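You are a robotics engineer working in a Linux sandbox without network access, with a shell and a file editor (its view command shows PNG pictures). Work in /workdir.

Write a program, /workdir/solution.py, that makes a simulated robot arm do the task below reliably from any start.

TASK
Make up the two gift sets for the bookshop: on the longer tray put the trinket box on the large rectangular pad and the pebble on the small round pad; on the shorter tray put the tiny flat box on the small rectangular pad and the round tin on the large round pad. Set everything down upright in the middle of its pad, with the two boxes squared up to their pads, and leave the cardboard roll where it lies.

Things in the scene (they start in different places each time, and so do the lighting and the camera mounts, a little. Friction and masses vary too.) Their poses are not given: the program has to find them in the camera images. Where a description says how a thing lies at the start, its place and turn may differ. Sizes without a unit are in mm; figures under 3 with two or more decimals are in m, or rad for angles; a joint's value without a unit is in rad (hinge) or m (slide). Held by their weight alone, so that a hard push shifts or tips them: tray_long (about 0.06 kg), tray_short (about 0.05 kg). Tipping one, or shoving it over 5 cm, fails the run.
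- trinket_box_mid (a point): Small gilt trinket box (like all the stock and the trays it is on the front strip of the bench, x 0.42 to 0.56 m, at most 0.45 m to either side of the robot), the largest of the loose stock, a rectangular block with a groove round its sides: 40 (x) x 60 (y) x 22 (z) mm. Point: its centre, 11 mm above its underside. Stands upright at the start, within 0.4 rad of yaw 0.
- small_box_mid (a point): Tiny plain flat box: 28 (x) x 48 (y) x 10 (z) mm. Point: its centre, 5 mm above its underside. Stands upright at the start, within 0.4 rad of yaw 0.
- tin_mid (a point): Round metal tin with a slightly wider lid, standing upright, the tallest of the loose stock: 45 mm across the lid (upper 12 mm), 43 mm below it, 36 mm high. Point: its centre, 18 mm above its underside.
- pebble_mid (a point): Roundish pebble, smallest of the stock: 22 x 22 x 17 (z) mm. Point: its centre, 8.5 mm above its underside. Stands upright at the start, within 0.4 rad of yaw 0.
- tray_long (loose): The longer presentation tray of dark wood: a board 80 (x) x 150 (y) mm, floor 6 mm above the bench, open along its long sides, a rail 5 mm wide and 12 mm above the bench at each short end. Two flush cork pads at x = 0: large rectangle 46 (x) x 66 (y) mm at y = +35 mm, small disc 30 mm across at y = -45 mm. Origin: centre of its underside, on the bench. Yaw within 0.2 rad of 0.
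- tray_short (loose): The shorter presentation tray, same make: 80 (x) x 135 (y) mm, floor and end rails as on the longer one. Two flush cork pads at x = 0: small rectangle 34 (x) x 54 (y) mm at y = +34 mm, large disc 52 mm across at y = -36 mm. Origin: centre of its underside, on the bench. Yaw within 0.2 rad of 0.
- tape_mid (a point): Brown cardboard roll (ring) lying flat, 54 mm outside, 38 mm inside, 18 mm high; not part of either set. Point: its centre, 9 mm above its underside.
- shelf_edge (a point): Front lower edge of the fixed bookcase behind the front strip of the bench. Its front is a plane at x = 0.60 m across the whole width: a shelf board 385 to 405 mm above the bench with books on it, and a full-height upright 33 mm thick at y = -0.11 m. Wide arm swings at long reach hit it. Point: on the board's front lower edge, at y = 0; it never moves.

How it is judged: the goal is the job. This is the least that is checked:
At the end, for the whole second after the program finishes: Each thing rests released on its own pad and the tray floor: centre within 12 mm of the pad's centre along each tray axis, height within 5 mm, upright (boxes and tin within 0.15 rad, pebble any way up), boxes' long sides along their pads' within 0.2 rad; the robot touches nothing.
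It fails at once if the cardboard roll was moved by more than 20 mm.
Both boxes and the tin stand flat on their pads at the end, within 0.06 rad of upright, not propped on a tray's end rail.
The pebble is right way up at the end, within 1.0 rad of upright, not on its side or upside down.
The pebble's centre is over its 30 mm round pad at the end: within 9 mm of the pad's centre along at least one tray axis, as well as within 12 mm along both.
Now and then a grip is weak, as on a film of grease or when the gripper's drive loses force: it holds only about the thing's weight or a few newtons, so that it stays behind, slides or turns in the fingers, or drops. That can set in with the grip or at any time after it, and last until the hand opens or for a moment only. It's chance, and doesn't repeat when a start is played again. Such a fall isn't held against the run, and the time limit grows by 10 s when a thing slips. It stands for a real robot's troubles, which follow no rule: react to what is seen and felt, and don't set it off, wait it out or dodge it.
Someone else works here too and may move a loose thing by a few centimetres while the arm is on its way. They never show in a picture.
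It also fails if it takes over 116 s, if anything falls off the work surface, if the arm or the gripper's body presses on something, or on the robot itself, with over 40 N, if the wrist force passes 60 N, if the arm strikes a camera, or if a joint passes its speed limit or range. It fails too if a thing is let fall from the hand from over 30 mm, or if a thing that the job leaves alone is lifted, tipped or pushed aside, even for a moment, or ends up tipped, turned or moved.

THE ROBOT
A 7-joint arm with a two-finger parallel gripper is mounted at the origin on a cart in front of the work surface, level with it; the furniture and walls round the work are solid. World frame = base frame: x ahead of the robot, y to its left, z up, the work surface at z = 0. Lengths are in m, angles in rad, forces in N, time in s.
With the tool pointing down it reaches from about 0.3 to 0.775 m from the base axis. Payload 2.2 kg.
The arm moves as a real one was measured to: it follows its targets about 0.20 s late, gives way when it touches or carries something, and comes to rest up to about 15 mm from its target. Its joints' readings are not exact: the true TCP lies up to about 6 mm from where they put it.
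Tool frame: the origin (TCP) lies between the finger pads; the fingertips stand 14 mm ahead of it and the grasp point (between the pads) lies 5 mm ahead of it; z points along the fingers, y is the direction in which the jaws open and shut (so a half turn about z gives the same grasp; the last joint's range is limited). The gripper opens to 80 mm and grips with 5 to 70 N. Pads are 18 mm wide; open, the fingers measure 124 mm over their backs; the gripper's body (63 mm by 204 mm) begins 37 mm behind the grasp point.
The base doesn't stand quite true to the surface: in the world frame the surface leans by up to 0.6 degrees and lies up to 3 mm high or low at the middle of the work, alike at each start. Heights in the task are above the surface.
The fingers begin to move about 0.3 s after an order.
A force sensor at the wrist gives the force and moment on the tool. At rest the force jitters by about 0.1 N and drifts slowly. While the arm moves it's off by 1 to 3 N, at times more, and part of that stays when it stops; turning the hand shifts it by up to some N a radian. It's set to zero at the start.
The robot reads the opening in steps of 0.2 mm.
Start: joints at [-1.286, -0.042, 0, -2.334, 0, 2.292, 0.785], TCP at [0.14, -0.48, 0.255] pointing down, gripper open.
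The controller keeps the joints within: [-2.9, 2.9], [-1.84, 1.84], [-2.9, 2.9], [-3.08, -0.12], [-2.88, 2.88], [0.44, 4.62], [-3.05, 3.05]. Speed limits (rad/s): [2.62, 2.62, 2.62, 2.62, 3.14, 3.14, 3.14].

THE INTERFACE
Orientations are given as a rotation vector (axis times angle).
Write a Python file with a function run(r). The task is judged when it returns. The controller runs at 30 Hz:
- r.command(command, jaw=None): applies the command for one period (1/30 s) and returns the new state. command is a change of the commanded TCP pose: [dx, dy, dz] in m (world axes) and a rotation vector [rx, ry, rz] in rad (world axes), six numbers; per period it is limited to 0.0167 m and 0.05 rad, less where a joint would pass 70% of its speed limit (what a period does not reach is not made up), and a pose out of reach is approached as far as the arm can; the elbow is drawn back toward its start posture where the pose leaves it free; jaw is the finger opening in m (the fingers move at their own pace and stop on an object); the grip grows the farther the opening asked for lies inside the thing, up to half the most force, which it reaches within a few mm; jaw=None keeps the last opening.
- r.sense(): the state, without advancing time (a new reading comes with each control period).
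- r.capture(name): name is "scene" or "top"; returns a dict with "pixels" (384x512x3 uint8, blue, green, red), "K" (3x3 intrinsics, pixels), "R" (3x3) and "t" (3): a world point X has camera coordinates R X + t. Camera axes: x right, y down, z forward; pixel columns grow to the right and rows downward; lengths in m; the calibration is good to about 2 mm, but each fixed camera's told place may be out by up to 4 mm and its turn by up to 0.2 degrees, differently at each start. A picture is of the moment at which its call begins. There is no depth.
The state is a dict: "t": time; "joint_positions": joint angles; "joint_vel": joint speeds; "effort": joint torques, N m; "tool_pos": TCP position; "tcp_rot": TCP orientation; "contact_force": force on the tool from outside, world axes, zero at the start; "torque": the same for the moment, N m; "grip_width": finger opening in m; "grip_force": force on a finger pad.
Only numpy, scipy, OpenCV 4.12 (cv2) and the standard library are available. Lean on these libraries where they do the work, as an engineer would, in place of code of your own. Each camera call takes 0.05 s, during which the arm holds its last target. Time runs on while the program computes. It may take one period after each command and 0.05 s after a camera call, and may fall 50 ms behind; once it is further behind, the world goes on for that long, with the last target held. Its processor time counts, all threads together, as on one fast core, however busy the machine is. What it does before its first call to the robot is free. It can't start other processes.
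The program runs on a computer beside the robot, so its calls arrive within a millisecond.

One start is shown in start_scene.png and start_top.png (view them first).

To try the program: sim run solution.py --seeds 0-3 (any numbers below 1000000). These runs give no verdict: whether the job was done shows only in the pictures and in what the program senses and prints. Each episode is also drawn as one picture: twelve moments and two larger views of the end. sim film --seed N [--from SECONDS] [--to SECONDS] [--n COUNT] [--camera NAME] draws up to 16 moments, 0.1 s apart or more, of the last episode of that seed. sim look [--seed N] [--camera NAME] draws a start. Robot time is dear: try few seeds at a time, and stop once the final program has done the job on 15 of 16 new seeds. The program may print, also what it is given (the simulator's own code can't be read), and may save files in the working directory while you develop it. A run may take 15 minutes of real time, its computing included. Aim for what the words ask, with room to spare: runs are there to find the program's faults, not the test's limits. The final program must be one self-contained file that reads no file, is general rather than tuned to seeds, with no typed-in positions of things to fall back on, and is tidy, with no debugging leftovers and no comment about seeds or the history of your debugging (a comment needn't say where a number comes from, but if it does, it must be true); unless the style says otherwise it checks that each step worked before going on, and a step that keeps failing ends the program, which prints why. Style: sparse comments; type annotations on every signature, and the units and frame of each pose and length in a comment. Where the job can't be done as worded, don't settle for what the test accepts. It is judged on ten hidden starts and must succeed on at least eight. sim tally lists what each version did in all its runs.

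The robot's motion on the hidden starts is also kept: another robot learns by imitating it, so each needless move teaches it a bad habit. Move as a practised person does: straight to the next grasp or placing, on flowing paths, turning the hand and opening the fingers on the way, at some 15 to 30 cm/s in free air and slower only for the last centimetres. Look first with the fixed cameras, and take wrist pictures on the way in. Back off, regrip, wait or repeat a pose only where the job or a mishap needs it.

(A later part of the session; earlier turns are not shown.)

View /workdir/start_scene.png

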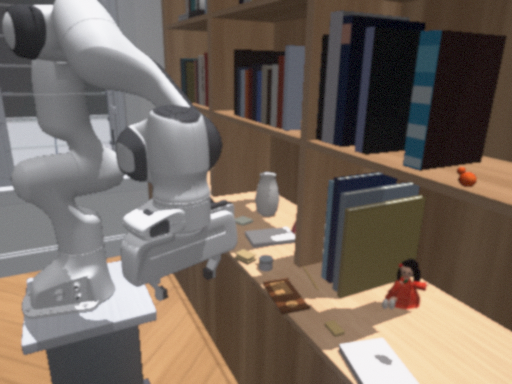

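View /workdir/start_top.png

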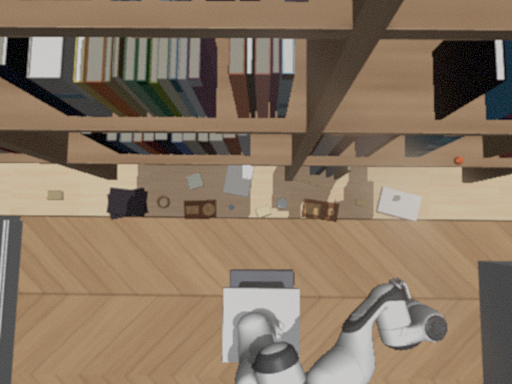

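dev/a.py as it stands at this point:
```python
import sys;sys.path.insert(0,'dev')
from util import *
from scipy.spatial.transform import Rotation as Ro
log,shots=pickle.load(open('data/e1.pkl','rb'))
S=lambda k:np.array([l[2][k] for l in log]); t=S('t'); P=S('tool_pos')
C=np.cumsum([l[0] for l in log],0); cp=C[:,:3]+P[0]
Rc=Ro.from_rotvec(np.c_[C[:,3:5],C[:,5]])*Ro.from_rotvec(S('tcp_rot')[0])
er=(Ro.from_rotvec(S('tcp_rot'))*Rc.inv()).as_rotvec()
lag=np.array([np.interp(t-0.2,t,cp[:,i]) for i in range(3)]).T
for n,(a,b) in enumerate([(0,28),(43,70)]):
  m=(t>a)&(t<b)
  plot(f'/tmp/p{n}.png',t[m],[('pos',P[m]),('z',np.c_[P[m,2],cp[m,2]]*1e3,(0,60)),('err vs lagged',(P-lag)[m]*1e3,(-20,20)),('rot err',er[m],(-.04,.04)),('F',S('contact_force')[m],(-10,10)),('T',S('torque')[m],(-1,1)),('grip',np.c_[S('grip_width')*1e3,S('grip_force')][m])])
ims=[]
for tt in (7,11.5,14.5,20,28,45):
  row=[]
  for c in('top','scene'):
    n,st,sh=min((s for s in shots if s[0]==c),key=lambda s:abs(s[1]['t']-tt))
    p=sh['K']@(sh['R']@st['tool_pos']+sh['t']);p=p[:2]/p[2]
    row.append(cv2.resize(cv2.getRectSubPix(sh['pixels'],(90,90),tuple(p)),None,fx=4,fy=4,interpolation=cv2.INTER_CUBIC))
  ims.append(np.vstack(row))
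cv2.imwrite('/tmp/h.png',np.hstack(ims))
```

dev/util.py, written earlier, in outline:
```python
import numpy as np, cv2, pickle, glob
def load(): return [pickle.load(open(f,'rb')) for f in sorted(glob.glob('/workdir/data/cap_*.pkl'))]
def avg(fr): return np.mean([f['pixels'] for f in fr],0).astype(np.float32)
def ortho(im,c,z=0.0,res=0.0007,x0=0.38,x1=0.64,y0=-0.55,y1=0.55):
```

```bash
cd /workdir; cat > solution.py <<'E'
"""Make up two gift sets: put four things on the pads of two trays.

Lengths are in m, angles in rad, times in s and forces in N unless marked px.
A pose is (x, y, yaw) in the world frame, as the top camera sees it.
A stance is (x, y, height of the fingertips above the bench, yaw of the tool's
x axis) in the world frame, as the joints read it; the hand always points down.
"""
from __future__ import annotations

from collections import deque
from dataclasses import dataclass, field
from itertools import permutations, product
from typing import Any, Callable, Iterable, Sequence

import cv2
import numpy as np
from scipy.ndimage import gaussian_filter1d, map_coordinates
from scipy.optimize import least_squares
from scipy.spatial.transform import Rotation
from scipy.special import ndtr

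Array = np.ndarray
Size = tuple[float, float, float]

PERIOD = 1 / 30
FLOOR, RAIL = 0.006, 0.012  # m above a tray's underside
TIPS = 0.014  # m from the TCP to the fingertips
BODY = 0.046  # m from the fingertips to the gripper's body
CAP_BACK, CAP_ACROSS = 0.273, 0.063  # m: the wrist's dark cap, behind the TCP
BLUR = 0.65  # px
YAW_ARM = 0.2  # m of path that one rad of turn counts as
ROOM = 0.010  # m of clearance wanted round the hand
ATTEMPTS = 5

# Tint (log green/red and log blue/green, less the bench's), its spread, and brightness.
MATERIALS = {
    "bench": (0.0, 0.0, 0.009, 0.005, 1.0),
    "wood": (-0.19, -0.11, 0.07, 0.04, 0.35),
    "cork": (-0.06, -0.10, 0.025, 0.02, 1.0),
    "gilt": (0.035, -0.033, 0.025, 0.014, 1.0),
    "olive": (0.03, -0.09, 0.015, 0.016, 1.0),
    "metal": (0.09, 0.17, 0.05, 0.03, 1.0),
    "stone": (0.28, 0.27, 0.09, 0.07, 0.8),
    "card": (-0.04, -0.06, 0.03, 0.018, 0.8),
}


class Failure(Exception):
    """The job cannot go on."""


# ---------------------------------------------------------------- geometry

def rectangle(x: float, y: float, at: Sequence[float] = (0, 0)) -> Array:
    return np.array([[x, y], [-x, y], [-x, -y], [x, -y]]) / 2 + at


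def disc(across: float, at: Sequence[float] = (0, 0), corners: int = 16) -> Array:
    angles = np.linspace(0, 2 * np.pi, corners, endpoint=False)
    return 0.505 * across * np.c_[np.cos(angles), np.sin(angles)] + at


def prism(outline: Array, *heights: float) -> Array:
    return np.vstack([np.c_[outline, np.full(len(outline), z)] for z in heights])


def turn(yaw: float) -> Array:
    return np.array([[np.cos(yaw), -np.sin(yaw)], [np.sin(yaw), np.cos(yaw)]])


def wrap(angle: float, period: float = np.pi) -> float:
    return (angle + period / 2) % period - period / 2


def placed(points: Array, pose: Array) -> Array:
    """Points from a thing's frame to the world frame."""
    out = np.array(points, float)
    out[..., :2] = out[..., :2] @ turn(pose[2]).T + pose[:2]
    return out


def relative(point: Array, pose: Array) -> Array:
    """A world (x, y) in a thing's frame."""
    return (point[..., :2] - pose[:2]) @ turn(pose[2])


def resample(line: Array, step: float) -> Array:
    along = np.r_[0, np.cumsum(np.linalg.norm(np.diff(line, axis=0), axis=1) + 1e-9)]
    at = np.linspace(0, along[-1], int(along[-1] / step) + 2)
    return np.stack([np.interp(at, along, column) for column in line.T], 1)


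def fence(outline: Array, height: float) -> Array:
    """Closely spaced points along the top edge of an upright outline."""
    return prism(resample(np.vstack([outline, outline[:1]]), 0.004), height)


def cover(outline: Array, pixels: Array, blur: float = BLUR) -> Array:
    """The share of each pixel that lies in the outline's convex hull (all in px)."""
    corners = outline[cv2.convexHull(outline.astype(np.float32), returnPoints=False)[:, 0]]
    along = np.roll(corners, -1, 0) - corners
    normals = along[:, ::-1] * [1, -1] / (np.hypot(*along.T)[:, None] + 1e-9)
    return ndtr(((normals * corners).sum(1)[:, None] - normals @ pixels.T).min(0) / blur)


def edges(corners: Array, spacing: float = 0.005) -> tuple[Array, Array]:
    """Points on the sides of a level outline, away from sharp corners, and outward normals."""
    points, normals = [], []
    for a, b in zip(corners, np.roll(corners, -1, 0)):
        length = np.linalg.norm(b - a)
        count = max(round(length / spacing), 1)
        side = a + np.outer((np.arange(count) + 0.5) / count, b - a)
        points.append(side[1:-1] if count > 3 else side)
        normals.append(np.tile(np.array([b[1] - a[1], a[0] - b[0], 0]) / length, (len(points[-1]), 1)))
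    return np.vstack(points), np.vstack(normals)


# The fixed bookcase where it is at the hand's height: its upright, and the row of books beside it.
BOOKCASE = np.vstack([fence(rectangle(0.06, width, (front + 0.03, y)), 1.0) for front, y, width in (
    (0.600, -0.110, 0.033), (0.630, -0.235, 0.070), (0.620, -0.288, 0.036), (0.610, -0.316, 0.020))])


# ------------------------------------------------------------------ things

@dataclass(eq=False)
class Thing:
    name: str
    size: Size  # m, own frame
    parts: list[tuple[str, Array]]  # material and convex solid, m from the middle of the underside
    round: bool = False
    pose: Array = field(default_factory=lambda: np.zeros(3))
    base: float = 0.0  # m, underside above the bench
    known: bool = False

    def solids(self, pose: Array) -> list[tuple[str, Array]]:
        return [(material, placed(p, pose) + [0, 0, self.base]) for material, p in self.parts]

    def points(self, pose: Array) -> Array:
        return np.vstack([p for _, p in self.solids(pose)])

    @property
    def top(self) -> float:
        return self.base + self.size[2]

    def obstacle(self) -> Array:
        outline = disc(self.size[0]) if self.round else rectangle(*self.size[:2])
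        return placed(fence(outline, self.top), self.pose)


class Tray(Thing):
    def __init__(self, name: str, length: float, box_pad: Array, round_pad: Array) -> None:
        rails = [("wood", prism(rectangle(0.08, 0.005, (0, side * (length - 0.005) / 2)), 0, RAIL))
                 for side in (1, -1)]
        super().__init__(name, (0.08, length, RAIL), [
            ("wood", prism(rectangle(0.08, length), 0, FLOOR)),
            ("cork", prism(box_pad, FLOOR)), ("cork", prism(round_pad, FLOOR)), *rails])
        self.rim = edges(prism(rectangle(0.08, length), FLOOR))
        self.pads = [edges(prism(pad, FLOOR)) for pad in (box_pad, round_pad)]

    def carries(self, pose: Array) -> bool:
        return bool(np.all(np.abs(relative(pose, self.pose)) < np.array(self.size[:2]) / 2))

    def obstacle(self) -> Array:
        rails = [fence(p[:4, :2], RAIL) for _, p in self.parts[3:]]
        return placed(np.vstack([fence(rectangle(*self.size[:2]), FLOOR), *rails]), self.pose)

    def outline(self, pose: Array, eye: Array) -> tuple[Array, Array]:
        """Edges seen from `eye`, in the tray's frame, with normals toward their bright side."""
        points, normals = self.rim
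        facing = ((relative(eye, pose) - points[:, :2]) * normals[:, :2]).sum(1) > 0
        points = np.c_[points[:, :2], np.where(facing, 0, np.where(normals[:, 1], RAIL, FLOOR))]
        return (np.vstack([points, *(p for p, _ in self.pads)]),
                np.vstack([normals, *(-n for _, n in self.pads)]))


@dataclass(eq=False)
class Job:
    thing: Thing
    tray: Tray
    pad: float  # m along the tray's y axis
    holds: tuple[float, ...]  # m, fingertips above the thing's underside, best first
    slack: float  # m that the thing may lie toward the tray's end from the pad's middle
    tries: int = 0

    def goal(self) -> Array:
        """The pad's middle, erring by 1 mm away from the rail."""
        along = self.pad - 0.001 * np.sign(self.pad)
        return np.r_[placed(np.array([0, along]), self.tray.pose), self.tray.pose[2]]

    def done(self) -> bool:
        across, along = relative(self.thing.pose, self.tray.pose) - [0, self.pad]
        square = self.thing.round or abs(wrap(self.thing.pose[2] - self.tray.pose[2])) < 0.12
        return abs(across) < 0.007 and -0.007 < along * np.sign(self.pad) < self.slack and square


def box(name: str, material: str, size: Size) -> Thing:
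    return Thing(name, size, [(material, prism(rectangle(*size[:2]), 0, size[2]))])


def catalogue() -> tuple[list[Thing], list[Job]]:
    """Everything on the bench, the easiest to tell apart first, and the four jobs."""
    long = Tray("longer tray", 0.150, rectangle(0.046, 0.066, (0, 0.035)), disc(0.030, (0, -0.045)))
    short = Tray("shorter tray", 0.135, rectangle(0.034, 0.054, (0, 0.034)), disc(0.052, (0, -0.036)))
    tin = Thing("tin", (0.045, 0.045, 0.036), [("metal", prism(disc(0.044), 0, 0.036))], round=True)
    ball = np.vstack([prism(disc(0.022 * np.cos(a)), 0.0085 * (1 + np.sin(a)))
                      for a in (-1.1, -0.5, 0, 0.5, 1.1)])
    pebble = Thing("pebble", (0.022, 0.022, 0.017), [("stone", ball)], round=True)
    flat = box("flat box", "olive", (0.028, 0.048, 0.010))
    ring = [("card", prism(disc(0.054), 0, 0.018)), ("bench", prism(disc(0.036), 0.009))]
    roll = Thing("cardboard roll", (0.054, 0.054, 0.018), ring, round=True)
    trinket = box("trinket box", "gilt", (0.040, 0.060, 0.022))
    jobs = [Job(trinket, long, 0.035, (0.006, 0.011), 0.004), Job(pebble, long, -0.045, (0.003,), 0.007),
            Job(flat, short, 0.034, (0.0025,), 0.0037), Job(tin, short, -0.036, (0.015,), 0.004)]
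    return [long, short, tin, pebble, flat, roll, trinket], jobs


# ------------------------------------------------------------------ vision

class Camera:
    def __init__(self, shot: dict[str, Any]) -> None:
        self.K, self.R, self.t = (np.asarray(shot[key], float) for key in "KRt")
        self.eye = -self.R.T @ self.t

    def project(self, points: Array) -> Array:
        p = (points @ self.R.T + self.t) @ self.K.T
        return p[..., :2] / p[..., 2:]

    def flatten(self, image: Array, xs: Array, ys: Array, z: float) -> Array:
        """The image on a world grid at height z: rows along xs, columns along ys."""
        grid = np.array([[0, xs[1] - xs[0], xs[0]], [ys[1] - ys[0], 0, ys[0]], [0, 0, 1]])
        homography = self.K @ np.c_[self.R[:, :2], self.R[:, 2] * z + self.t] @ grid
        return cv2.warpPerspective(image, homography, (len(ys), len(xs)),
                                   flags=cv2.INTER_LINEAR | cv2.WARP_INVERSE_MAP)

    def hides(self, solids: list[Array], points: Array, margin: float) -> bool:
        """Whether any of the solids comes within `margin` px of the points."""
        pixels = self.project(points)
        return any(cover(self.project(solid), pixels, margin).max() > ndtr(-1) for solid in solids)


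class Picture(Camera):
    """The bench strip in one camera, as brightness and as a tint that shadows do not change."""

    def __init__(self, shots: list[dict[str, Any]], shift: Sequence[float] = (0, 0)) -> None:
        super().__init__(shots[0])
        strip = self.project(prism(rectangle(0.34, 1.1, (0.48, 0)), 0, 0.1))
        (left, top), (right, bottom) = np.maximum(strip.min(0), 0).astype(int), strip.max(0).astype(int)
        self.K = self.K + np.outer([shift[0] - left, shift[1] - top, 0], [0, 0, 1])
        image = np.mean([shot["pixels"][top:bottom, left:right] for shot in shots], 0, dtype=np.float32)
        self.light = image.mean(2)
        self.noise = np.float32(3.4 / np.sqrt(len(shots))) / (image[..., 1:2] + 8)
        self.clear = np.ones_like(self.light)
        self.grid = np.indices(self.light.shape, float)[::-1].transpose(1, 2, 0)
        self.tint = self.less_bench(np.log(image + 8))

    def less_bench(self, log: Array) -> Array:
        """Colour ratios less those of the bare bench at the same brightness."""
        raw = np.dstack([log[..., 1] - log[..., 2], log[..., 0] - log[..., 1], log[..., 1]])
        bench = self.flatten(raw, np.arange(0.45, 0.58, 0.005), np.arange(-0.46, 0.46, 0.005), 0).reshape(-1, 3)
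        typical = np.median(bench[(bench[:, 1] < -0.1) & (bench[:, 1] > -0.27), 1])
        bench = bench[np.abs(bench[:, 1] - typical) < 0.04]
        curve = np.median(bench[np.argsort(bench[:, 2])][len(bench) % 24:].reshape(24, -1, 3), axis=1)
        return np.dstack([raw[..., i] - np.interp(raw[..., 2], curve[:, 2], curve[:, i])
                          for i in (0, 1)]).astype(np.float32)

    def bench_edge(self) -> float:
        """World x of the bench's front edge."""
        xs = np.arange(0.48, 0.39, -0.001)
        blue = self.flatten(self.tint[..., 1], xs, np.arange(-0.45, 0.45, 0.004), 0)
        return float(xs[np.argmax(np.percentile(blue, 70, axis=1) < -0.03)])

    def clutter(self, things: list[Thing]) -> Array:
        """World points on the edges of the papers and books that lie about."""
        xs, ys = np.arange(0.44, 0.66, 0.004), np.arange(-0.54, 0.54, 0.004)
        odd = (self.tint[..., 1] - self.backdrop(things)[..., 1]) * self.clear
        mask = cv2.morphologyEx(np.uint8(self.flatten(odd, xs, ys, 0) > 0.07), cv2.MORPH_OPEN, np.ones((5, 5)))
        i, j = np.nonzero(mask - cv2.erode(mask, np.ones((3, 3))))
        return prism(np.c_[xs[i], ys[j]], 0.02)

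    def sample(self, image: Array, pixels: Array) -> Array:
        return map_coordinates(image, [pixels[..., 1], pixels[..., 0]], order=1)

    def hide(self, solids: Iterable[Array]) -> None:
        for solid in solids:
            hull = cv2.convexHull(np.round(self.project(solid) * 16).astype(np.int32))
            cv2.fillConvexPoly(self.clear, hull, 0, shift=4)

    def window(self, points: Array, margin: int) -> tuple[slice, slice]:
        pixels = self.project(points)
        low = np.maximum(pixels.min(0) - margin, 0).astype(int)
        high = np.maximum(pixels.max(0) + margin + 1, 0).astype(int)
        return slice(low[1], high[1]), slice(low[0], high[0])

    def backdrop(self, things: list[Thing]) -> Array:
        """The material expected at each pixel, with these things on the bench."""
        out = np.tile(np.float32(MATERIALS["bench"]), (*self.clear.shape, 1))
        for thing in sorted(things, key=lambda t: (t.base, -np.linalg.norm(t.pose[:2] - self.eye[:2]))):
            for material, solid in thing.solids(thing.pose):
                window = self.window(solid, 3)
                grid = self.grid[window]
                share = cover(self.project(solid), grid.reshape(-1, 2)).reshape(*grid.shape[:2], 1)
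                *tint, light = MATERIALS[material]
                out[window] += share * (light * np.r_[tint, 1] - out[window])
        out[..., :4] /= out[..., 4:]
        return out

    def share(self, thing: Thing, pose: Array, pixels: Array, blur: float = BLUR) -> Array:
        body, *holes = (cover(self.project(solid), pixels, blur) for _, solid in thing.solids(pose))
        return body * (1 - sum(holes))

    def match(self, image: Array, z: float, template: Callable[[Array, float], Array], half: Array,
              centre: Array, reach: Sequence[float], yaws: Iterable[float]) -> tuple[Array, float]:
        """The best pose and score of a template that is drawn on a world grid at height z."""
        step = 0.0025
        inner = np.ceil(half / step).astype(int)
        outer = inner + np.ceil(np.array(reach) / step).astype(int)
        xs, ys = (centre[i] + step * np.arange(-outer[i], outer[i] + 1) for i in (0, 1))
        spots = centre + step * (np.indices(2 * inner + 1).transpose(1, 2, 0) - inner)
        flat = self.flatten(image, xs, ys, z)
        results = []
        for yaw in yaws:
            scores = cv2.matchTemplate(flat, np.float32(template(spots, yaw)), cv2.TM_CCORR)
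            _, score, _, (j, i) = cv2.minMaxLoc(scores)
            results.append((np.array([xs[i + inner[0]], ys[j + inner[1]], yaw]), score))
        return max(results, key=lambda result: result[1])

    def search(self, thing: Thing, back: Array, centre: Array, reach: Sequence[float],
               yaws: Iterable[float]) -> tuple[Array, float]:
        """Where the thing's colour best fills its silhouette and leaves a rim round it empty."""
        seen = cv2.GaussianBlur(self.tint, (0, 0), 0.8)
        z = thing.base + thing.size[2] / 2

        def density(material: Array) -> Array:
            variance = material[..., 2:4] ** 2 + (self.noise / 2.8) ** 2
            return np.exp(-0.5 * ((seen - material[..., :2]) ** 2 / variance).sum(-1)) / np.sqrt(variance.prod(-1))

        def template(spots: Array, yaw: float) -> Array:
            pixels = self.project(prism(spots.reshape(-1, 2), z))
            inside = self.share(thing, np.r_[centre, yaw], pixels, 0.3).reshape(spots.shape[:2])
            rim = cv2.dilate(inside, np.ones((9, 9))) - cv2.dilate(inside, np.ones((3, 3)))
            return inside / inside.sum() - rim / rim.sum()

        own = density(np.float32(MATERIALS[thing.parts[0][0]]))
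        belief = own / (own + density(cv2.GaussianBlur(back, (0, 0), 0.8)) + 5) * self.clear
        half = np.hypot(*thing.size[:2]) / 2 + 0.012 + thing.size[2] / 2 * np.abs(centre - self.eye[:2]) / self.eye[2]
        return self.match(belief, z, template, half, centre, reach, yaws)

    def refine(self, thing: Thing, back: Array, start: Array) -> Array:
        """Fit the thing's blurred silhouette to the tint."""
        points = thing.points(start)
        window = self.window(points, 4)
        grid = self.grid[window]
        near = cover(self.project(points), grid.reshape(-1, 2), 2).reshape(grid.shape[:2]) > 0.06
        use = near & (self.clear[window] > 0)
        pixels, seen, behind = grid[use], self.tint[window][use], back[window][use]
        trust = 1 / np.sqrt(self.noise[window][use] ** 2 + behind[:, 2:4] ** 2 / 4 + 0.008 ** 2)
        units = np.diag([0.001, 0.001, 0.02])[:2 if thing.round else 3]
        light = MATERIALS[thing.parts[0][0]][4]
        origin = np.full(len(units), 10.0)  # away from zero, as the solver's steps are relative

        def residual(x: Array) -> Array:
            share = self.share(thing, start + (x - origin) @ units, pixels)[:, None]
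            share = share * light / (share * light + (1 - share) * behind[:, 4:])
            a, b = trust * share, trust * (seen - (1 - share) * behind[:, :2])
            return (a * (a * b).sum(0) / ((a * a).sum(0) + 1) - b).ravel()

        fit = least_squares(residual, origin, loss="soft_l1", f_scale=2, diff_step=0.02,
                            xtol=3e-3, ftol=1e-3, max_nfev=8)
        return start + (fit.x - origin) @ units

    def search_edges(self, points: Array, normals: Array, centre: Array, reach: Sequence[float],
                     yaws: Iterable[float]) -> Array:
        """Where the brightness best rises along the normals of a level outline."""
        z = float(np.median(points[:, 2]))
        log = cv2.GaussianBlur(np.log(self.light + 8), (0, 0), 0.5)
        axes = self.project(np.r_[centre, z] + 0.003 * np.eye(3)[:2]) - self.project(np.r_[centre, z])
        slope = np.dstack(np.gradient(log)[::-1]) @ np.float32(axes.T)
        slope *= (self.clear / np.hypot(np.linalg.norm(slope, axis=2), 0.06))[..., None]

        def template(spots: Array, yaw: float) -> Array:
            cells = (placed(points[:, :2], np.r_[centre, yaw]) - spots[0, 0]) / (spots[1, 1] - spots[0, 0])
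            out = np.zeros(spots.shape)
            np.add.at(out, tuple(np.round(cells).astype(int).T), normals[:, :2] @ turn(yaw).T)
            return out

        half = np.full(2, np.linalg.norm(points[:, :2], axis=1).max() + 0.003)
        return self.match(slope, z, template, half, centre, reach, yaws)[0]

    def refine_edges(self, points: Array, normals: Array, pose: Array) -> tuple[Array, float]:
        """Fit an outline to the nearest brightness steps; also the share of it that was found."""
        steps = np.arange(-2.5, 2.51, 0.25)  # px
        for _ in range(2):
            at = self.project(placed(points, pose))
            along = self.project(placed(points + 0.001 * np.cross(normals, [0, 0, 1]), pose)) - at
            across = along[:, ::-1] * [1, -1] / np.linalg.norm(along, axis=1, keepdims=True)
            across *= np.sign(((self.project(placed(points + 0.001 * normals, pose)) - at) * across).sum(1))[:, None]
            profile = self.sample(self.light, at[:, None] + steps[:, None] * across[:, None])
            rise = profile[:, 4:] - profile[:, :-4]
            weight = np.maximum(rise - 0.7 * rise.max(1, keepdims=True), 0) + 1e-9
            found = at + across * (weight @ steps[2:-2] / weight.sum(1))[:, None]
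            good = (self.sample(self.clear, at) > 0.99) & (rise.max(1) > 0.12 * profile.mean(1))
            if good.sum() < 12:
                return pose, 0.0
            start = pose
            fit = least_squares(
                lambda p: np.r_[((self.project(placed(points, p)) - found) * across).sum(1)[good], p[2] - start[2]],
                start, loss="cauchy", f_scale=0.4, x_scale=[0.001, 0.001, 0.02], ftol=1e-3, max_nfev=8)
            pose = fit.x
        return pose, float((np.abs(fit.fun[:-1]) < 0.7).sum() / len(points))

    def cap_offset(self, state: dict[str, Any]) -> Array | None:
        """World (x, y) of the wrist's cap as seen, less where the joints put it."""
        centre = state["tool_pos"] + Rotation.from_rotvec(state["tcp_rot"]).apply([0, 0, -CAP_BACK])
        points, normals = edges(prism(disc(CAP_ACROSS, corners=36), centre[2]))
        pose, found = self.refine_edges(
            points, normals, self.search_edges(points, normals, centre[:2], (0.015, 0.015), [0.0]))
        return pose[:2] - centre[:2] if found > 0.7 else None


# --------------------------------------------------------------------- arm

class Arm:
    """Follows a reference stance, and trims away the offset that joint friction leaves."""

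    # Per joint: offset along x, twist about x, offset along z (modified Denavit-Hartenberg).
    LINKS = ((0, 0, 0.333), (0, -np.pi / 2, 0), (0, np.pi / 2, 0.316), (0.0825, np.pi / 2, 0),
             (-0.0825, -np.pi / 2, 0.384), (0, np.pi / 2, 0), (0.088, np.pi / 2, 0))
    BALL = np.array([p / np.linalg.norm(p) for p in product((-1, 0, 1), repeat=3) if any(p)])

    def __init__(self, robot: Any) -> None:
        self.robot = robot
        self.state = robot.sense()
        self.reference = self.stance()
        self.sent = np.r_[self.state["tool_pos"], self.reference[3]]
        self.history = deque([np.r_[self.state["t"], self.reference[:3]]], maxlen=12)
        self.expected = self.reference[:3].copy()
        self.trim = np.zeros(3)
        self.rising = 0.0
        self.speed = 0.0
        self.jaw: float | None = None
        self.forces = deque([self.state["contact_force"]], maxlen=10)

    @staticmethod
    def level(y: float) -> float:
        """World z of the TCP when the fingertips touch the bench."""
        return TIPS + 0.005 * y

    def stance(self) -> Array:
        x, y, z = self.state["tool_pos"]
        axis = Rotation.from_rotvec(self.state["tcp_rot"]).apply([1, 0, 0])
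        return np.array([x, y, z - self.level(y), np.arctan2(axis[1], axis[0])])

    def solids(self) -> list[Array]:
        """Convex world solids that contain the arm, with a margin."""
        state = self.robot.sense()
        rotation, origin, joints = np.eye(3), np.zeros(3), []
        for (a, twist, d), angle in zip(self.LINKS, state["joint_positions"]):
            origin = origin + a * rotation[:, 0]
            rotation = rotation @ Rotation.from_euler("XZ", [twist, angle]).as_matrix()
            origin = origin + d * rotation[:, 2]
            joints.append((origin, rotation[:, 2]))
        elbow, (wrist, axle), (flange, down) = joints[3][0], joints[5], joints[6]
        capsules = [(joints[1][0], elbow, 0.11), (elbow, wrist + 0.03 * axle, 0.085),
                    (wrist - 0.01 * axle, wrist + 0.075 * axle, 0.065), (wrist, flange, 0.06),
                    (flange - 0.035 * down, flange + 0.10 * down, 0.053)]
        reach = state["grip_width"] / 2 + 0.008
        hand = [prism(rectangle(0.071, 0.212), TIPS - BODY + 0.003, -0.13),
                *(prism(rectangle(0.026, 0.024, (0, side * reach)), TIPS + 0.003, TIPS - BODY) for side in (1, -1))]
        tool = Rotation.from_rotvec(state["tcp_rot"])
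        return ([np.vstack([a + radius * self.BALL, b + radius * self.BALL]) for a, b, radius in capsules]
                + [state["tool_pos"] + tool.apply(part) for part in hand])

    def step(self, reference: Array, trimming: bool = True) -> None:
        climb = reference[2] - self.reference[2]
        if trimming and abs(climb) > 1e-4:
            self.rising += 0.35 * (np.sign(climb) - self.rising)
        self.reference = np.array(reference)
        outward = reference[:2] / np.linalg.norm(reference[:2])
        friction = self.rising * np.r_[-0.006 * outward, 0.004]
        target = reference + np.r_[self.trim + friction + [0, 0, self.level(reference[1])], 0]
        change = target - self.sent
        change[:3] *= min(1.0, 0.016 / (np.linalg.norm(change[:3]) + 1e-9))
        change[3] = np.clip(change[3], -0.049, 0.049)
        self.sent += change
        before = self.state["t"]
        self.state = self.robot.command([*change[:3], 0.0, 0.0, change[3]], jaw=self.jaw)
        now = self.state["t"]
        self.forces.append(self.state["contact_force"])
        # The arm answers with a dead time followed by a first-order lag.
        self.history.append(np.r_[now - PERIOD, reference[:3]])
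        times, *columns = np.array(self.history).T
        for moment in np.arange(now, before + 0.005, -PERIOD / 2)[::-1]:
            delayed = [np.interp(moment - 0.14, times, column) for column in columns]
            self.expected += 0.15 * (delayed - self.expected)
        if trimming:
            self.trim = np.clip(self.trim + 0.09 * (self.expected - self.stance()[:3]), -0.025, 0.025)

    def hold(self, seconds: float, until: Callable[[], bool] = bool) -> bool:
        self.speed = 0.0
        for _ in range(round(seconds / PERIOD)):
            self.step(self.reference, trimming=False)
            if until():
                return True
        return False

    def push(self) -> Array:
        """The force that has come on the tool within the last few periods."""
        return self.forces[-1] - np.median(np.array(self.forces)[:6], axis=0)

    def stop_here(self) -> None:
        self.reference[2] = self.stance()[2]
        self.speed = 0.0

    def follow(self, path: Array, last_speed: float, watch: Callable[[float], bool]) -> bool:
        """Run along the stances; `watch` gets the level distance still to go and may end the move."""
        along = np.r_[0, np.cumsum(np.linalg.norm(np.diff(path, axis=0) * [1, 1, 1, YAW_ARM], axis=1))]
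        done = 0.0
        while done < along[-1]:
            braking = np.sqrt(last_speed ** 2 + 2 * 0.22 * (along[-1] - done))
            self.speed = min(0.27, self.speed + 0.45 * PERIOD, braking)
            done += self.speed * PERIOD
            self.step(np.array([np.interp(done, along, column) for column in path.T]))
            if np.linalg.norm(self.push()) > 10:
                self.stop_here()
                return False
            if watch(float(np.linalg.norm(path[-1, :2] - self.reference[:2]))):
                return False
        return True

    def lower(self, stance: Array) -> bool:
        """Go slowly down to the stance; True if something stops the hand first."""
        resting = np.median(np.array(self.forces)[:, 2])
        for _ in range(90):
            reference = self.reference + np.clip(stance - self.reference, -0.028 * PERIOD, 0.028 * PERIOD)
            self.step(reference)
            if min(self.forces[-1][2], self.forces[-2][2]) - resting > 2.2:
                self.stop_here()
                return True
            if self.stance()[2] < stance[2] + 0.002:
                break
        self.speed = 0.0
        return False


# ---------------------------------------------------------------- planning

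def clearance(stances: Array, obstacles: Array, jaw: float | None = None) -> float:
    """The least level gap from the hand's body, and from its fingers if `jaw` is given, to the obstacles."""
    stances = np.atleast_2d(stances)[:, None]
    offset = obstacles[:, :2] - stances[..., :2]
    cos, sin = np.cos(stances[..., 3]), np.sin(stances[..., 3])
    x = np.abs(offset[..., 0] * cos + offset[..., 1] * sin)
    y = np.abs(offset[..., 1] * cos - offset[..., 0] * sin)
    above = obstacles[:, 2] - stances[..., 2]
    gaps = np.where(above > BODY - 0.003, np.maximum(x - 0.0315, y - 0.102), 1.0)
    if jaw is not None:
        thick = np.clip(0.011 + 0.4 * above, 0.011, 0.022)
        gaps = np.minimum(gaps, np.where(above > -0.002, np.maximum(x - 0.011, y - jaw / 2 - thick), 1.0))
    return float(gaps.min())


def route(start: Array, end: Array, cruise: float) -> Array:
    """Up, across and down in one curve, kept off the robot's base and the bookcase."""
    scale = np.array([1, 1, 1, YAW_ARM])
    u = np.linspace(0, 1, 30)
    first, last = max(start[2], cruise), max(end[2], cruise)
    wanted = min(ROOM + 0.006, clearance(np.array([start, end]), BOOKCASE) - 0.001)
    options = []
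    for bow, (begin, finish) in product((0, 0.015, 0.03, 0.05, 0.08), ((0, 1), (0, 0.5), (0.5, 1))):
        across = start + np.outer(u, end - start)
        across[:, 0] -= bow * np.sin(np.pi * u) ** 0.7
        across[:, 2] = np.interp(u, [0, 0.85], [first, last])
        across[:, 3] = np.interp(u, [begin, finish], [start[3], end[3]])
        radius = np.linalg.norm(across[:, :2], axis=1)
        least = min(0.42, radius[0], radius[-1])
        across[:, :2] *= np.maximum(least / radius, 1)[:, None]
        options.append((min(clearance(across, BOOKCASE), wanted), across))
        if options[-1][0] >= wanted:
            break
    across = max(options, key=lambda option: option[0])[1]
    line = resample(np.vstack([start, across, end]) * scale, 0.002)
    padded = np.pad(line, ((40, 40), (0, 0)), mode="reflect", reflect_type="odd")
    return gaussian_filter1d(padded, 8, axis=0)[40:-40] / scale


@dataclass
class Grip:
    yaw: float  # rad, world frame
    width: float  # m across the thing
    jaw: float  # m, opening on the way down
    hold: float  # m, fingertips above the thing's underside
    end_yaw: float  # rad, world frame, at the setting down
    end_jaw: float  # m, opening to let go
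    gap: float = 0.0  # m, least clearance
    cost: float = 0.0


def within_wrist_range(pose: Array, yaw: float) -> bool:
    return abs(np.pi / 4 + np.arctan2(pose[1], pose[0]) - yaw) < 2.75


# --------------------------------------------------------------------- job

class Worker:
    def __init__(self, robot: Any) -> None:
        self.robot = robot
        self.arm = Arm(robot)
        self.things, self.jobs = catalogue()
        self.trays = [thing for thing in self.things if isinstance(thing, Tray)]
        self.held: Thing | None = None
        self.offsets: list[Array] = []  # world y, then hand-eye offset (x, y)
        shots = [robot.capture("top") for _ in range(3)]
        self.top = Camera(shots[0])
        picture = Picture(shots)
        self.edge = picture.bench_edge()
        picture.hide([self.off_bench()])
        self.survey(picture)
        self.clutter = picture.clutter(self.things)

    # -- seeing

    def off_bench(self) -> Array:
        return prism(rectangle(0.2, 1.3, (self.edge - 0.098, 0)), 0)

    def offset(self, y: float) -> Array:
        """Where the top camera sees the hand at world y, less where the joints put it."""
        if not self.offsets:
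            return np.zeros(2)
        samples = np.array(self.offsets)
        distance = samples[:, 0] - y
        weight = 1 / np.hypot(1, distance / 0.15)
        rows = np.vstack([np.c_[weight, weight * distance], [0, 0.08]])
        return np.linalg.lstsq(rows, np.vstack([weight[:, None] * samples[:, 1:], [0, 0]]), rcond=None)[0][0]

    def others(self, thing: Thing | None) -> list[Thing]:
        return [other for other in self.things if other.known and other not in (thing, self.held)]

    def find(self, thing: Thing, picture: Picture, anywhere: bool = False) -> Array | None:
        """The thing's pose in the picture, near its last one unless `anywhere`."""
        centre, reach = (np.array([0.52, 0]), (0.075, 0.47)) if anywhere else (thing.pose[:2], (0.06, 0.06))
        if isinstance(thing, Tray):
            yaws = np.arange(-0.42, 0.43, 0.07) + (0 if anywhere else thing.pose[2])
            pose = picture.search_edges(*thing.outline(thing.pose, picture.eye), centre, reach, yaws)
            pose, found = picture.refine_edges(*thing.outline(pose, picture.eye), pose)
            return pose if found > 0.4 else None
        span = np.arange(-8, 8) * np.pi / 16 if anywhere else thing.pose[2] + np.arange(-3, 4) * 0.2
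        back = picture.backdrop(self.others(thing))
        pose, score = picture.search(thing, back, centre, reach, [0.0] if thing.round else span)
        if score < 0.2:
            return None
        thing.base = FLOOR if any(tray.carries(pose) for tray in self.trays) else 0.0
        return picture.refine(thing, back, pose)

    def survey(self, picture: Picture) -> None:
        """Find everything in a picture that the arm does not cover."""
        for thing in self.things:
            pose = self.find(thing, picture) if thing.known else None
            if pose is None:
                pose = self.find(thing, picture, anywhere=True)
            if pose is None:
                raise Failure(f"cannot see the {thing.name}")
            thing.pose, thing.known = pose, True

    def photograph(self, count: int = 1) -> tuple[Picture, list[Array]]:
        """A top picture with the arm and the floor blanked, and the arm's solids."""
        state, solids = self.robot.sense(), self.arm.solids()
        shots = [self.robot.capture("top") for _ in range(count)]
        picture = Picture(shots)
        if state["tool_pos"][0] > 0.36:
            offset = picture.cap_offset(state)
            if offset is not None:
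                self.offsets.append(np.r_[state["tool_pos"][1], offset])
        picture.hide([*solids, self.off_bench()])
        return picture, solids

    def glance(self, things: Iterable[Thing]) -> None:
        """Bring those of the things that are in view up to date."""
        picture, solids = self.photograph()
        for thing in things:
            if not thing.known or thing is self.held or picture.hides(solids, thing.points(thing.pose), 0.5):
                continue
            pose = self.find(thing, picture)
            if pose is None or picture.hides(solids, thing.points(pose), 0.1):
                thing.known = False
            else:
                thing.pose = pose

    def stand_back(self) -> None:
        """Draw the hand off the bench and look at everything."""
        x, y, _, yaw = self.arm.reference
        path = route(self.arm.reference, np.array([min(x, 0.325), y, 0.11, yaw]), 0.075)
        self.arm.follow(path, 0.02, lambda _: False)
        self.arm.hold(0.2)
        self.survey(self.photograph(3)[0])

    # -- planning

    def obstacles(self, thing: Thing, pose: Array) -> Array:
        points = np.vstack([BOOKCASE, self.clutter, *(other.obstacle() for other in self.others(thing))])
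        return points[np.linalg.norm(points[:, :2] - pose[:2], axis=1) < 0.13]

    def choose_grip(self, job: Job, goal: Array, base: float) -> Grip:
        """The grip with room for the hand at both ends and the least turning."""
        thing = job.thing
        here, there = self.obstacles(thing, thing.pose), self.obstacles(thing, goal)
        now = self.arm.reference[3]

        def fit(pose: Array, yaw: float, height: float, width: float, near: Array) -> tuple[float, float]:
            """Clearance and opening, which is narrowed where the fingers lack room."""
            stance = np.r_[pose[:2], height, yaw]
            jaw = min(width + 0.026, 0.08)
            if clearance(stance, near, jaw) < min(ROOM, clearance(stance, near)):
                jaw = width + 0.016
            return clearance(stance, near, jaw), jaw

        def price(gap: float, yaw: float, before: float) -> float:
            return 400 * max(ROOM - gap, 0) + 0.5 * abs(yaw - np.pi / 2) + 0.4 * abs(yaw - before)

        free = np.pi / 2 + np.arange(-7, 5) * np.pi / 12
        if thing.round:
            starts = [(yaw, thing.size[0], free) for yaw in free]
        else:
            swing = wrap(goal[2] - thing.pose[2])
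            starts = [(yaw, thing.size[1 - quarter % 2], yaw + swing + np.array([0, np.pi, -np.pi]))
                      for quarter in range(-3, 4) for yaw in [thing.pose[2] + quarter * np.pi / 2]]
        grips, ends = [], {}
        for (yaw, width, end_yaws), hold in product(starts, job.holds):
            if not within_wrist_range(thing.pose, yaw):
                continue
            gap, jaw = fit(thing.pose, yaw, thing.base + hold, width, here)
            for end_yaw in filter(lambda end: within_wrist_range(goal, end), end_yaws):
                if (end_yaw, hold) not in ends:
                    ends[end_yaw, hold] = fit(goal, end_yaw, base + hold, width, there)
                end_gap, end_jaw = ends[end_yaw, hold]
                cost = price(gap, yaw, now) + price(end_gap, end_yaw, yaw) + hold
                grips.append(Grip(yaw, width, jaw, hold, end_yaw, end_jaw, min(gap, end_gap), cost))
        return min(grips, key=lambda grip: grip.cost)

    def open_spot(self, job: Job) -> Array | None:
        """The nearest pose on the bare bench where a box can be taken across its width."""
        thing = job.thing
        spots = [np.array([x, thing.pose[1] + dy, 0.0])
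                 for x in self.edge + np.array([0.04, 0.03]) for dy in np.arange(-0.08, 0.081, 0.01)]
        for spot in sorted(spots, key=lambda s: np.linalg.norm(s[:2] - thing.pose[:2])):
            near = self.obstacles(thing, spot)
            if not any(tray.carries(spot) for tray in self.trays) and all(
                    clearance(np.r_[spot[:2], job.holds[0], yaw], near, width + 0.016) > 0.006
                    for yaw, width in ((0, thing.size[1]), (np.pi / 2, thing.size[0]))):
                return spot
        return None

    def next_job(self) -> Job | None:
        """The first job of the shortest tour through those not yet done."""
        def length(order: Sequence[Job]) -> float:
            stops = [self.arm.reference[:2], *(p[:2] for job in order for p in (job.thing.pose, job.goal()))]
            return float(np.linalg.norm(np.diff(stops, axis=0), axis=1).sum())

        left = [job for job in self.jobs if not job.done()]
        return min(permutations(left), key=length)[0] if left else None

    # -- acting

    def stance_at(self, point: Array, height: float, yaw: float) -> Array:
        return np.r_[point[:2] - self.offset(point[1]), height, yaw]

    def travel(self, end: Array, target: Thing, hang: float, jaw: float | None,
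               lost: Callable[[], bool]) -> bool:
        """Move to just above `end`, looking at the target on the way; False if it must be planned anew."""
        arm = self.arm
        start, seen = arm.reference.copy(), target.pose.copy()
        low, high = sorted((start[1], end[1]))
        tops = [thing.top for thing in self.others(None) if low - 0.08 < thing.pose[1] < high + 0.08]
        cruise = min(max(max(tops, default=0) + hang + 0.028, start[2] + 0.04, end[2] + 0.045), 0.072)
        looked = self.top.hides(arm.solids(), target.points(seen), 2)
        checked = False

        def watch(left: float) -> bool:
            nonlocal looked, checked
            if jaw is not None and arm.stance()[2] > min(start[2] + 0.025, cruise - 0.015):
                arm.jaw = jaw
            if lost():
                return True
            if not looked and left < 0.4 and self.top.hides(arm.solids(), target.points(seen), 8):
                looked = True
                self.glance([target])
            if not checked and left < 0.002:
                checked = True
                self.robot.capture("scene")
            moved = target.pose - seen
            return not target.known or np.linalg.norm(moved[:2]) > 0.004 or abs(moved[2]) > 0.12

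        return arm.follow(route(start, end + [0, 0, 0.010, 0], cruise), 0.03, watch)

    def pick(self, job: Job, grip: Grip) -> Array | None:
        """Take hold of the thing; returns its (x, y) in the hand's level frame, or None."""
        arm, thing = self.arm, job.thing
        height = thing.base + grip.hold
        if not self.travel(self.stance_at(thing.pose, height, grip.yaw), thing, 0, grip.jaw, bool):
            if np.linalg.norm(arm.push()) > 10:
                job.tries += 1
                thing.known = False
            return None
        job.tries += 1
        touched = arm.lower(self.stance_at(thing.pose, height, grip.yaw))
        if touched and arm.stance()[2] > thing.top - 0.004:
            thing.known = False
            return None
        arm.jaw = 0.0
        arm.hold(PERIOD * 3)
        self.glance(self.others(thing))
        closed = arm.hold(1.5, lambda: arm.state["grip_force"] > 20 or arm.state["grip_width"] < grip.width - 0.008)
        arm.hold(0.1)
        print(f"DBG {arm.state['t']:.1f} pick {thing.name} {thing.pose.round(4)} {grip} touched {touched} h {arm.stance()[2]:.4f} w {arm.state['grip_width']:.4f} f {arm.state['grip_force']:.1f}")
        if not closed or not -0.006 < arm.state["grip_width"] - grip.width < 0.004:
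            self.let_go(grip.jaw)
            thing.known = False
            return None
        self.held = thing
        stance = arm.stance()
        grip.hold = stance[2] - thing.base
        along = relative(thing.pose[:2] - self.offset(stance[1]), stance[[0, 1, 3]])[0]
        return np.array([along, 0.0])

    def let_go(self, jaw: float) -> None:
        arm = self.arm
        arm.jaw, self.held = jaw, None
        if not arm.hold(2.0, lambda: arm.state["grip_width"] > jaw - 0.010):
            raise Failure("the fingers do not open")

    def place(self, job: Job, grip: Grip, in_hand: Array, spot: Array | None) -> None:
        """Carry the thing to its pad, or to `spot` on the bench, and set it down."""
        arm, thing, tray = self.arm, job.thing, job.tray
        base = FLOOR if spot is None else 0.0
        planned = tray.pose[2]

        def lost() -> bool:
            return arm.state["grip_width"] < grip.width - 0.008

        def stance() -> Array:
            goal = job.goal() if spot is None else spot
            yaw = grip.end_yaw + (tray.pose[2] - planned if spot is None else 0)
            return self.stance_at(goal[:2] - turn(yaw) @ in_hand, base + grip.hold, yaw)

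        for _ in range(ATTEMPTS):
            if not tray.known:
                self.stand_back()
            if self.travel(stance(), tray, grip.hold, None, lost) or lost():
                break
        else:
            raise Failure(f"cannot bring the {thing.name} to the {tray.name}")
        if not lost():
            touched = arm.lower(stance() - [0, 0, 0.007, 0])
        if lost():
            print(f"the {thing.name} slipped out of the fingers")
            arm.jaw, self.held, thing.known = grip.jaw, None, False
            return
        arm.jaw = grip.end_jaw
        arm.hold(PERIOD * 2)
        now = arm.stance()
        self.glance(self.others(None))
        print(f"DBG {arm.state['t']:.1f} place {thing.name} touched {touched} dh {now[2] - stance()[2]:.4f} err {((now - stance())*1000).round(1)} off {(self.offset(now[1])*1000).round(1)} inhand {in_hand[0]*1000:.1f}")
        self.let_go(grip.end_jaw)
        point = now[:2] + self.offset(now[1]) + turn(now[3]) @ in_hand
        thing.pose = np.r_[point, 0 if thing.round else wrap(thing.pose[2] + now[3] - grip.yaw)]
        thing.base = base
        print("DBG   expect", thing.name, ((relative(thing.pose, tray.pose) - [0, job.pad]) * 1000).round(1))

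    def attempt(self, job: Job) -> None:
        if job.tries >= ATTEMPTS:
            raise Failure(f"the {job.thing.name} is not on its pad after {ATTEMPTS} tries")
        grip, spot = self.choose_grip(job, job.goal(), FLOOR), None
        if grip.gap < 0.005 and not job.thing.round:
            spot = self.open_spot(job)
            if spot is not None and np.linalg.norm(spot[:2] - job.thing.pose[:2]) > 0.012:
                grip = self.choose_grip(job, spot, 0.0)
            else:
                spot = None
        in_hand = self.pick(job, grip)
        if in_hand is not None:
            self.place(job, grip, in_hand, spot)

    def work(self) -> None:
        for _ in range(8 * ATTEMPTS):
            if not all(thing.known for thing in self.things) or self.next_job() is None:
                print("DBG stand back", self.arm.state["t"], [t.name for t in self.things if not t.known])
                self.stand_back()
            job = self.next_job()
            if job is None:
                for j in self.jobs: print("DBG final", j.thing.name, ((relative(j.thing.pose, j.tray.pose) - [0, j.pad]) * 1000).round(1), round(wrap(j.thing.pose[2] - j.tray.pose[2]), 3))
                return
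            self.attempt(job)
        raise Failure("things keep moving")


def run(r: Any) -> None:
    try:
        Worker(r).work()
        print("both gift sets are made up")
    except Failure as failure:
        print(f"stopped: {failure}")
E
cat > dev/rec.py <<'E'

import pickle as _p, time as _time
class Rec:
    def __init__(s,r): s.r=r; s.log=[]; s.shots=[]; s.arm=None
    def command(s,c,jaw=None):
        st=s.r.command(c,jaw=jaw); s.log.append((np.array(c),jaw,st,_ARM[0].reference.copy(),_ARM[0].expected.copy(),_ARM[0].trim.copy()))
        return st
    def sense(s): return s.r.sense()
    def capture(s,n):
        st=s.r.sense(); c=s.r.capture(n); s.shots.append((n,st,c,[(t.name,t.pose.copy(),t.base,t.known) for t in _W[0].things],_W[0].held and _W[0].held.name)); return c
_ARM=[None];_W=[None]
_ai=Arm.__init__
def _ai2(s,r): _ARM[0]=s; _ai(s,r)
Arm.__init__=_ai2
_wi=Worker.__init__
def _wi2(s,r): _W[0]=s; _wi(s,r)
Worker.__init__=_wi2
_run=run
def run(r):
    R=Rec(r)
    try: _run(R)
    finally:
        tag='%08x'%(int(abs(R.shots[0][2]['t'][0])*1e9)%(1<<32))
        print('log',tag)
        _p.dump((R.log,R.shots[:100]),open(f'/workdir/logs/{tag}.pkl','wb'))
E
cat > dev/go.sh <<'E'
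cd /workdir; cat solution.py dev/rec.py > dev/x.py; sim run dev/x.py --seeds $1
E
cat > dev/t2.py <<'E'
import sys,time;sys.path.insert(0,'dev');sys.path.insert(0,'.')
from util import *; import solution as S
np.set_printoptions(precision=3,suppress=True,linewidth=200)
class R:
  def __init__(s,d): s.d=d;s.i=0
  def sense(s): return s.d['s']
  def capture(s,n): s.i+=1; return s.d[n][s.i%6]
if __name__=='__main__':
 for d in load():
  t0=time.process_time();w=S.Worker(R(d));t1=time.process_time()
  print('%.2f'%(t1-t0),len(w.clutter),*[t.pose for t in w.things])
  for j in w.jobs:
    t1=time.process_time();g=w.choose_grip(j,j.goal(),S.FLOOR)
    print('    ',j.thing.name.ljust(12),np.array([g.yaw,g.width,g.jaw,g.hold,g.end_yaw,g.end_jaw,g.gap]),'%.3f'%(time.process_time()-t1), w.open_spot(j) if g.gap<.005 else '')
E
python3 dev/t2.py
```

```text
0.24 330 [ 0.478 -0.251  0.185] [ 0.482  0.274 -0.035] [ 0.504 -0.428  0.   ] [0.484 0.07  0.   ] [ 0.5    0.439 -0.437] [ 0.477 -0.001  0.   ] [ 0.517 -0.084 -0.169]
     trinket box  [-0.169  0.06   0.08   0.011  0.185  0.08   0.016] 0.003 
     pebble       [1.571 0.022 0.048 0.003 1.833 0.048 0.01 ] 0.004 
     flat box     [1.134 0.028 0.054 0.003 1.536 0.054 0.018] 0.002 
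     tin          [1.571 0.045 0.071 0.015 1.571 0.071 0.041] 0.004 
0.24 321 [ 0.491  0.247 -0.2  ] [ 0.508 -0.232  0.09 ] [0.535 0.425 0.   ] [ 0.513 -0.113  0.   ] [ 0.496 -0.04   0.358] [ 0.507 -0.38   0.   ] [0.474 0.104 0.315]
     trinket box  [1.886 0.04  0.066 0.006 1.371 0.066 0.016] 0.004 
     pebble       [0.785 0.022 0.038 0.003 1.309 0.048 0.012] 0.004 
     flat box     [1.929 0.028 0.054 0.003 1.661 0.054 0.018] 0.003 
     tin          [1.571 0.045 0.071 0.015 2.094 0.071 0.011] 0.006 
0.21 319 [ 0.476 -0.261  0.032] [ 0.476  0.242 -0.139] [ 0.502 -0.121  0.   ] [ 0.476 -0.381  0.   ] [ 0.489  0.006 -0.287] [0.484 0.101 0.   ] [0.491 0.421 0.003]
     trinket box  [1.573 0.04  0.066 0.006 1.603 0.066 0.025] 0.003 
     pebble       [1.571 0.022 0.048 0.003 1.571 0.048 0.014] 0.004 
     flat box     [1.284 0.028 0.054 0.003 1.432 0.054 0.018] 0.002 
     tin          [1.047 0.045 0.071 0.015 1.571 0.071 0.014] 0.004 
0.21 322 [ 0.483  0.249 -0.17 ] [ 0.49  -0.247 -0.188] [0.489 0.114 0.   ] [0.513 0.385 0.   ] [ 0.5   -0.052  0.464] [ 0.579 -0.03   0.   ] [ 0.539 -0.412  0.08 ]
     trinket box  [1.65  0.04  0.066 0.006 1.401 0.066 0.025] 0.003 
     pebble       [1.309 0.022 0.048 0.003 1.309 0.048 0.011] 0.004 
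     flat box     [2.034 0.028 0.044 0.003 1.383 0.054 0.013] 0.002 
     tin          [1.571 0.045 0.061 0.015 1.571 0.071 0.011] 0.004 
0.21 328 [ 0.473 -0.258 -0.084] [ 0.49   0.264 -0.193] [0.55  0.397 0.   ] [ 0.527 -0.116  0.   ] [0.484 0.124 0.126] [ 0.507 -0.025  0.   ] [ 0.525 -0.407  0.038]
     trinket box  [1.609 0.04  0.066 0.006 1.487 0.066 0.025] 0.003 
     pebble       [0.785 0.022 0.048 0.003 1.571 0.048 0.012] 0.004 
     flat box     [1.696 0.028 0.044 0.003 1.378 0.054 0.014] 0.002 
     tin          [1.571 0.045 0.071 0.015 1.571 0.071 0.042] 0.004 
0.21 336 [ 0.49   0.255 -0.179] [ 0.481 -0.256 -0.138] [ 0.487 -0.096  0.   ] [0.486 0.087 0.   ] [0.497 0.009 0.226] [ 0.511 -0.395  0.   ] [ 0.53   0.401 -0.137]
     trinket box  [1.433 0.04  0.066 0.006 1.392 0.066 0.017] 0.003 
     pebble       [1.571 0.022 0.038 0.003 1.309 0.048 0.01 ] 0.004 
     flat box     [1.796 0.028 0.054 0.003 1.433 0.054 0.018] 0.002 
     tin          [1.571 0.045 0.071 0.015 1.571 0.071 0.011] 0.004 
0.22 312 [ 0.486  0.248 -0.052] [ 0.508 -0.287 -0.058] [0.489 0.09  0.   ] [ 0.533 -0.435  0.   ] [ 0.519  0.394 -0.406] [ 0.474 -0.108  0.   ] [ 0.476  0.005 -0.416]
     trinket box  [1.155 0.04  0.066 0.006 1.518 0.066 0.025] 0.003 
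     pebble       [1.571 0.022 0.048 0.003 1.571 0.048 0.013] 0.004 
     flat box     [1.165 0.028 0.054 0.003 1.512 0.054 0.009] 0.002 
     tin          [0.524 0.045 0.071 0.015 1.047 0.071 0.012] 0.004 
0.24 317 [ 0.483 -0.242 -0.108] [0.489 0.268 0.135] [0.494 0.416 0.   ] [0.497 0.    0.   ] [ 0.503 -0.375  0.288] [0.484 0.101 0.   ] [ 0.522 -0.096 -0.104]
     trinket box  [-0.104  0.06   0.08   0.011 -0.108  0.08   0.023] 0.003 
     pebble       [1.571 0.022 0.048 0.003 1.571 0.048 0.011] 0.004 
     flat box     [1.859 0.028 0.054 0.003 1.706 0.054 0.016] 0.002 
     tin          [1.571 0.045 0.071 0.015 1.571 0.071 0.035] 0.004 
0.22 325 [0.48  0.27  0.113] [ 0.506 -0.266 -0.051] [ 0.472 -0.104  0.   ] [0.493 0.106 0.   ] [ 0.54   0.416 -0.391] [ 0.498 -0.389  0.   ] [ 0.508 -0.032 -0.307]
     trinket box  [1.263 0.04  0.066 0.006 1.684 0.066 0.005] 0.003 
     pebble       [0.524 0.022 0.038 0.003 1.571 0.048 0.01 ] 0.004 
     flat box     [1.179 0.028 0.054 0.003 1.52  0.054 0.012] 0.002 
     tin          [0.785 0.045 0.071 0.015 0.785 0.071 0.027] 0.004 
0.25 313 [ 0.494 -0.24   0.111] [0.498 0.249 0.169] [ 0.52  -0.397  0.   ] [0.508 0.417 0.   ] [ 0.538 -0.101 -0.063] [ 0.493 -0.002  0.   ] [ 0.496  0.111 -0.405]
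     trinket box  [-0.405  0.06   0.08   0.011  0.111  0.08   0.014] 0.003 
     pebble       [1.571 0.022 0.048 0.003 1.571 0.048 0.01 ] 0.005 
     flat box     [-0.063  0.048  0.064  0.003  0.169  0.064 -0.01 ] 0.003 [ 0.484 -0.101  0.   ]
     tin          [1.571 0.045 0.071 0.015 1.571 0.071 0.034] 0.005 
0.23 317 [ 0.495  0.248 -0.15 ] [ 0.485 -0.263  0.142] [0.482 0.013 0.   ] [0.477 0.097 0.   ] [ 0.521 -0.132 -0.278] [ 0.515 -0.41   0.   ] [0.549 0.401 0.086]
     trinket box  [1.656 0.04  0.066 0.006 1.421 0.066 0.022] 0.003 
     pebble       [1.309 0.022 0.048 0.003 1.309 0.048 0.01 ] 0.004 
     flat box     [ 1.293  0.028  0.054  0.003  1.712  0.054 -0.004] 0.002 [ 0.482 -0.132  0.   ]
     tin          [1.571 0.045 0.071 0.015 1.571 0.071 0.019] 0.004 
0.22 331 [ 0.47   0.253 -0.191] [ 0.471 -0.242 -0.147] [0.475 0.067 0.   ] [0.529 0.421 0.   ] [ 0.485 -0.118 -0.065] [ 0.503 -0.377  0.   ] [ 0.524 -0.029 -0.026]
     trinket box  [1.544 0.04  0.066 0.006 1.379 0.066 0.025] 0.003 
     pebble       [1.309 0.022 0.048 0.003 1.309 0.048 0.012] 0.004 
     flat box     [1.506 0.028 0.054 0.003 1.424 0.054 0.011] 0.002 
     tin          [1.571 0.045 0.061 0.015 1.571 0.071 0.009] 0.004 
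0.21 326 [ 0.481 -0.26  -0.136] [ 0.481  0.272 -0.159] [ 0.518 -0.395  0.   ] [0.526 0.44  0.   ] [0.488 0.021 0.054] [0.477 0.101 0.   ] [ 0.544 -0.061 -0.224]
     trinket box  [-0.224  0.06   0.08   0.011 -0.136  0.08   0.031] 0.003 
     pebble       [1.571 0.022 0.048 0.003 1.571 0.038 0.01 ] 0.004 
     flat box     [1.625 0.028 0.054 0.003 1.412 0.054 0.018] 0.002 
     tin          [1.571 0.045 0.071 0.015 1.571 0.071 0.037] 0.004 
0.22 319 [ 0.478 -0.24  -0.103] [ 0.495  0.266 -0.204] [ 0.5   -0.396  0.   ] [0.503 0.39  0.   ] [ 0.52  -0.009 -0.13 ] [ 0.485 -0.098  0.   ] [ 0.496  0.136 -0.224]
     trinket box  [1.347 0.04  0.056 0.011 1.468 0.066 0.008] 0.003 
     pebble       [1.571 0.022 0.048 0.003 1.571 0.048 0.011] 0.004 
     flat box     [1.44  0.028 0.054 0.003 1.367 0.054 0.018] 0.002 
     tin          [1.571 0.045 0.071 0.015 1.571 0.071 0.042] 0.004 
0.20 327 [ 0.486 -0.249  0.156] [0.489 0.255 0.1  ] [ 0.478 -0.42   0.   ] [ 0.498 -0.041  0.   ] [ 0.486  0.082 -0.313] [ 0.542 -0.117  0.   ] [0.507 0.425 0.164]
     trinket box  [1.735 0.04  0.066 0.006 1.727 0.066 0.025] 0.002 
     pebble       [1.571 0.022 0.048 0.003 1.833 0.048 0.011] 0.004 
     flat box     [1.258 0.028 0.044 0.003 1.671 0.054 0.007] 0.002 
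     tin          [1.571 0.045 0.071 0.015 1.571 0.071 0.037] 0.003 
0.20 314 [ 0.487  0.268 -0.193] [ 0.485 -0.263 -0.061] [ 0.502 -0.433  0.   ] [ 0.499 -0.137  0.   ] [ 0.525  0.402 -0.255] [ 0.485 -0.035  0.   ] [0.49  0.053 0.008]
     trinket box  [ 0.008  0.06   0.076  0.011 -0.193  0.08   0.009] 0.003 
     pebble       [1.047 0.022 0.048 0.003 1.309 0.048 0.012] 0.004 
     flat box     [1.316 0.028 0.054 0.003 1.51  0.054 0.018] 0.002 
     tin          [1.571 0.045 0.071 0.015 1.571 0.071 0.026] 0.004
```

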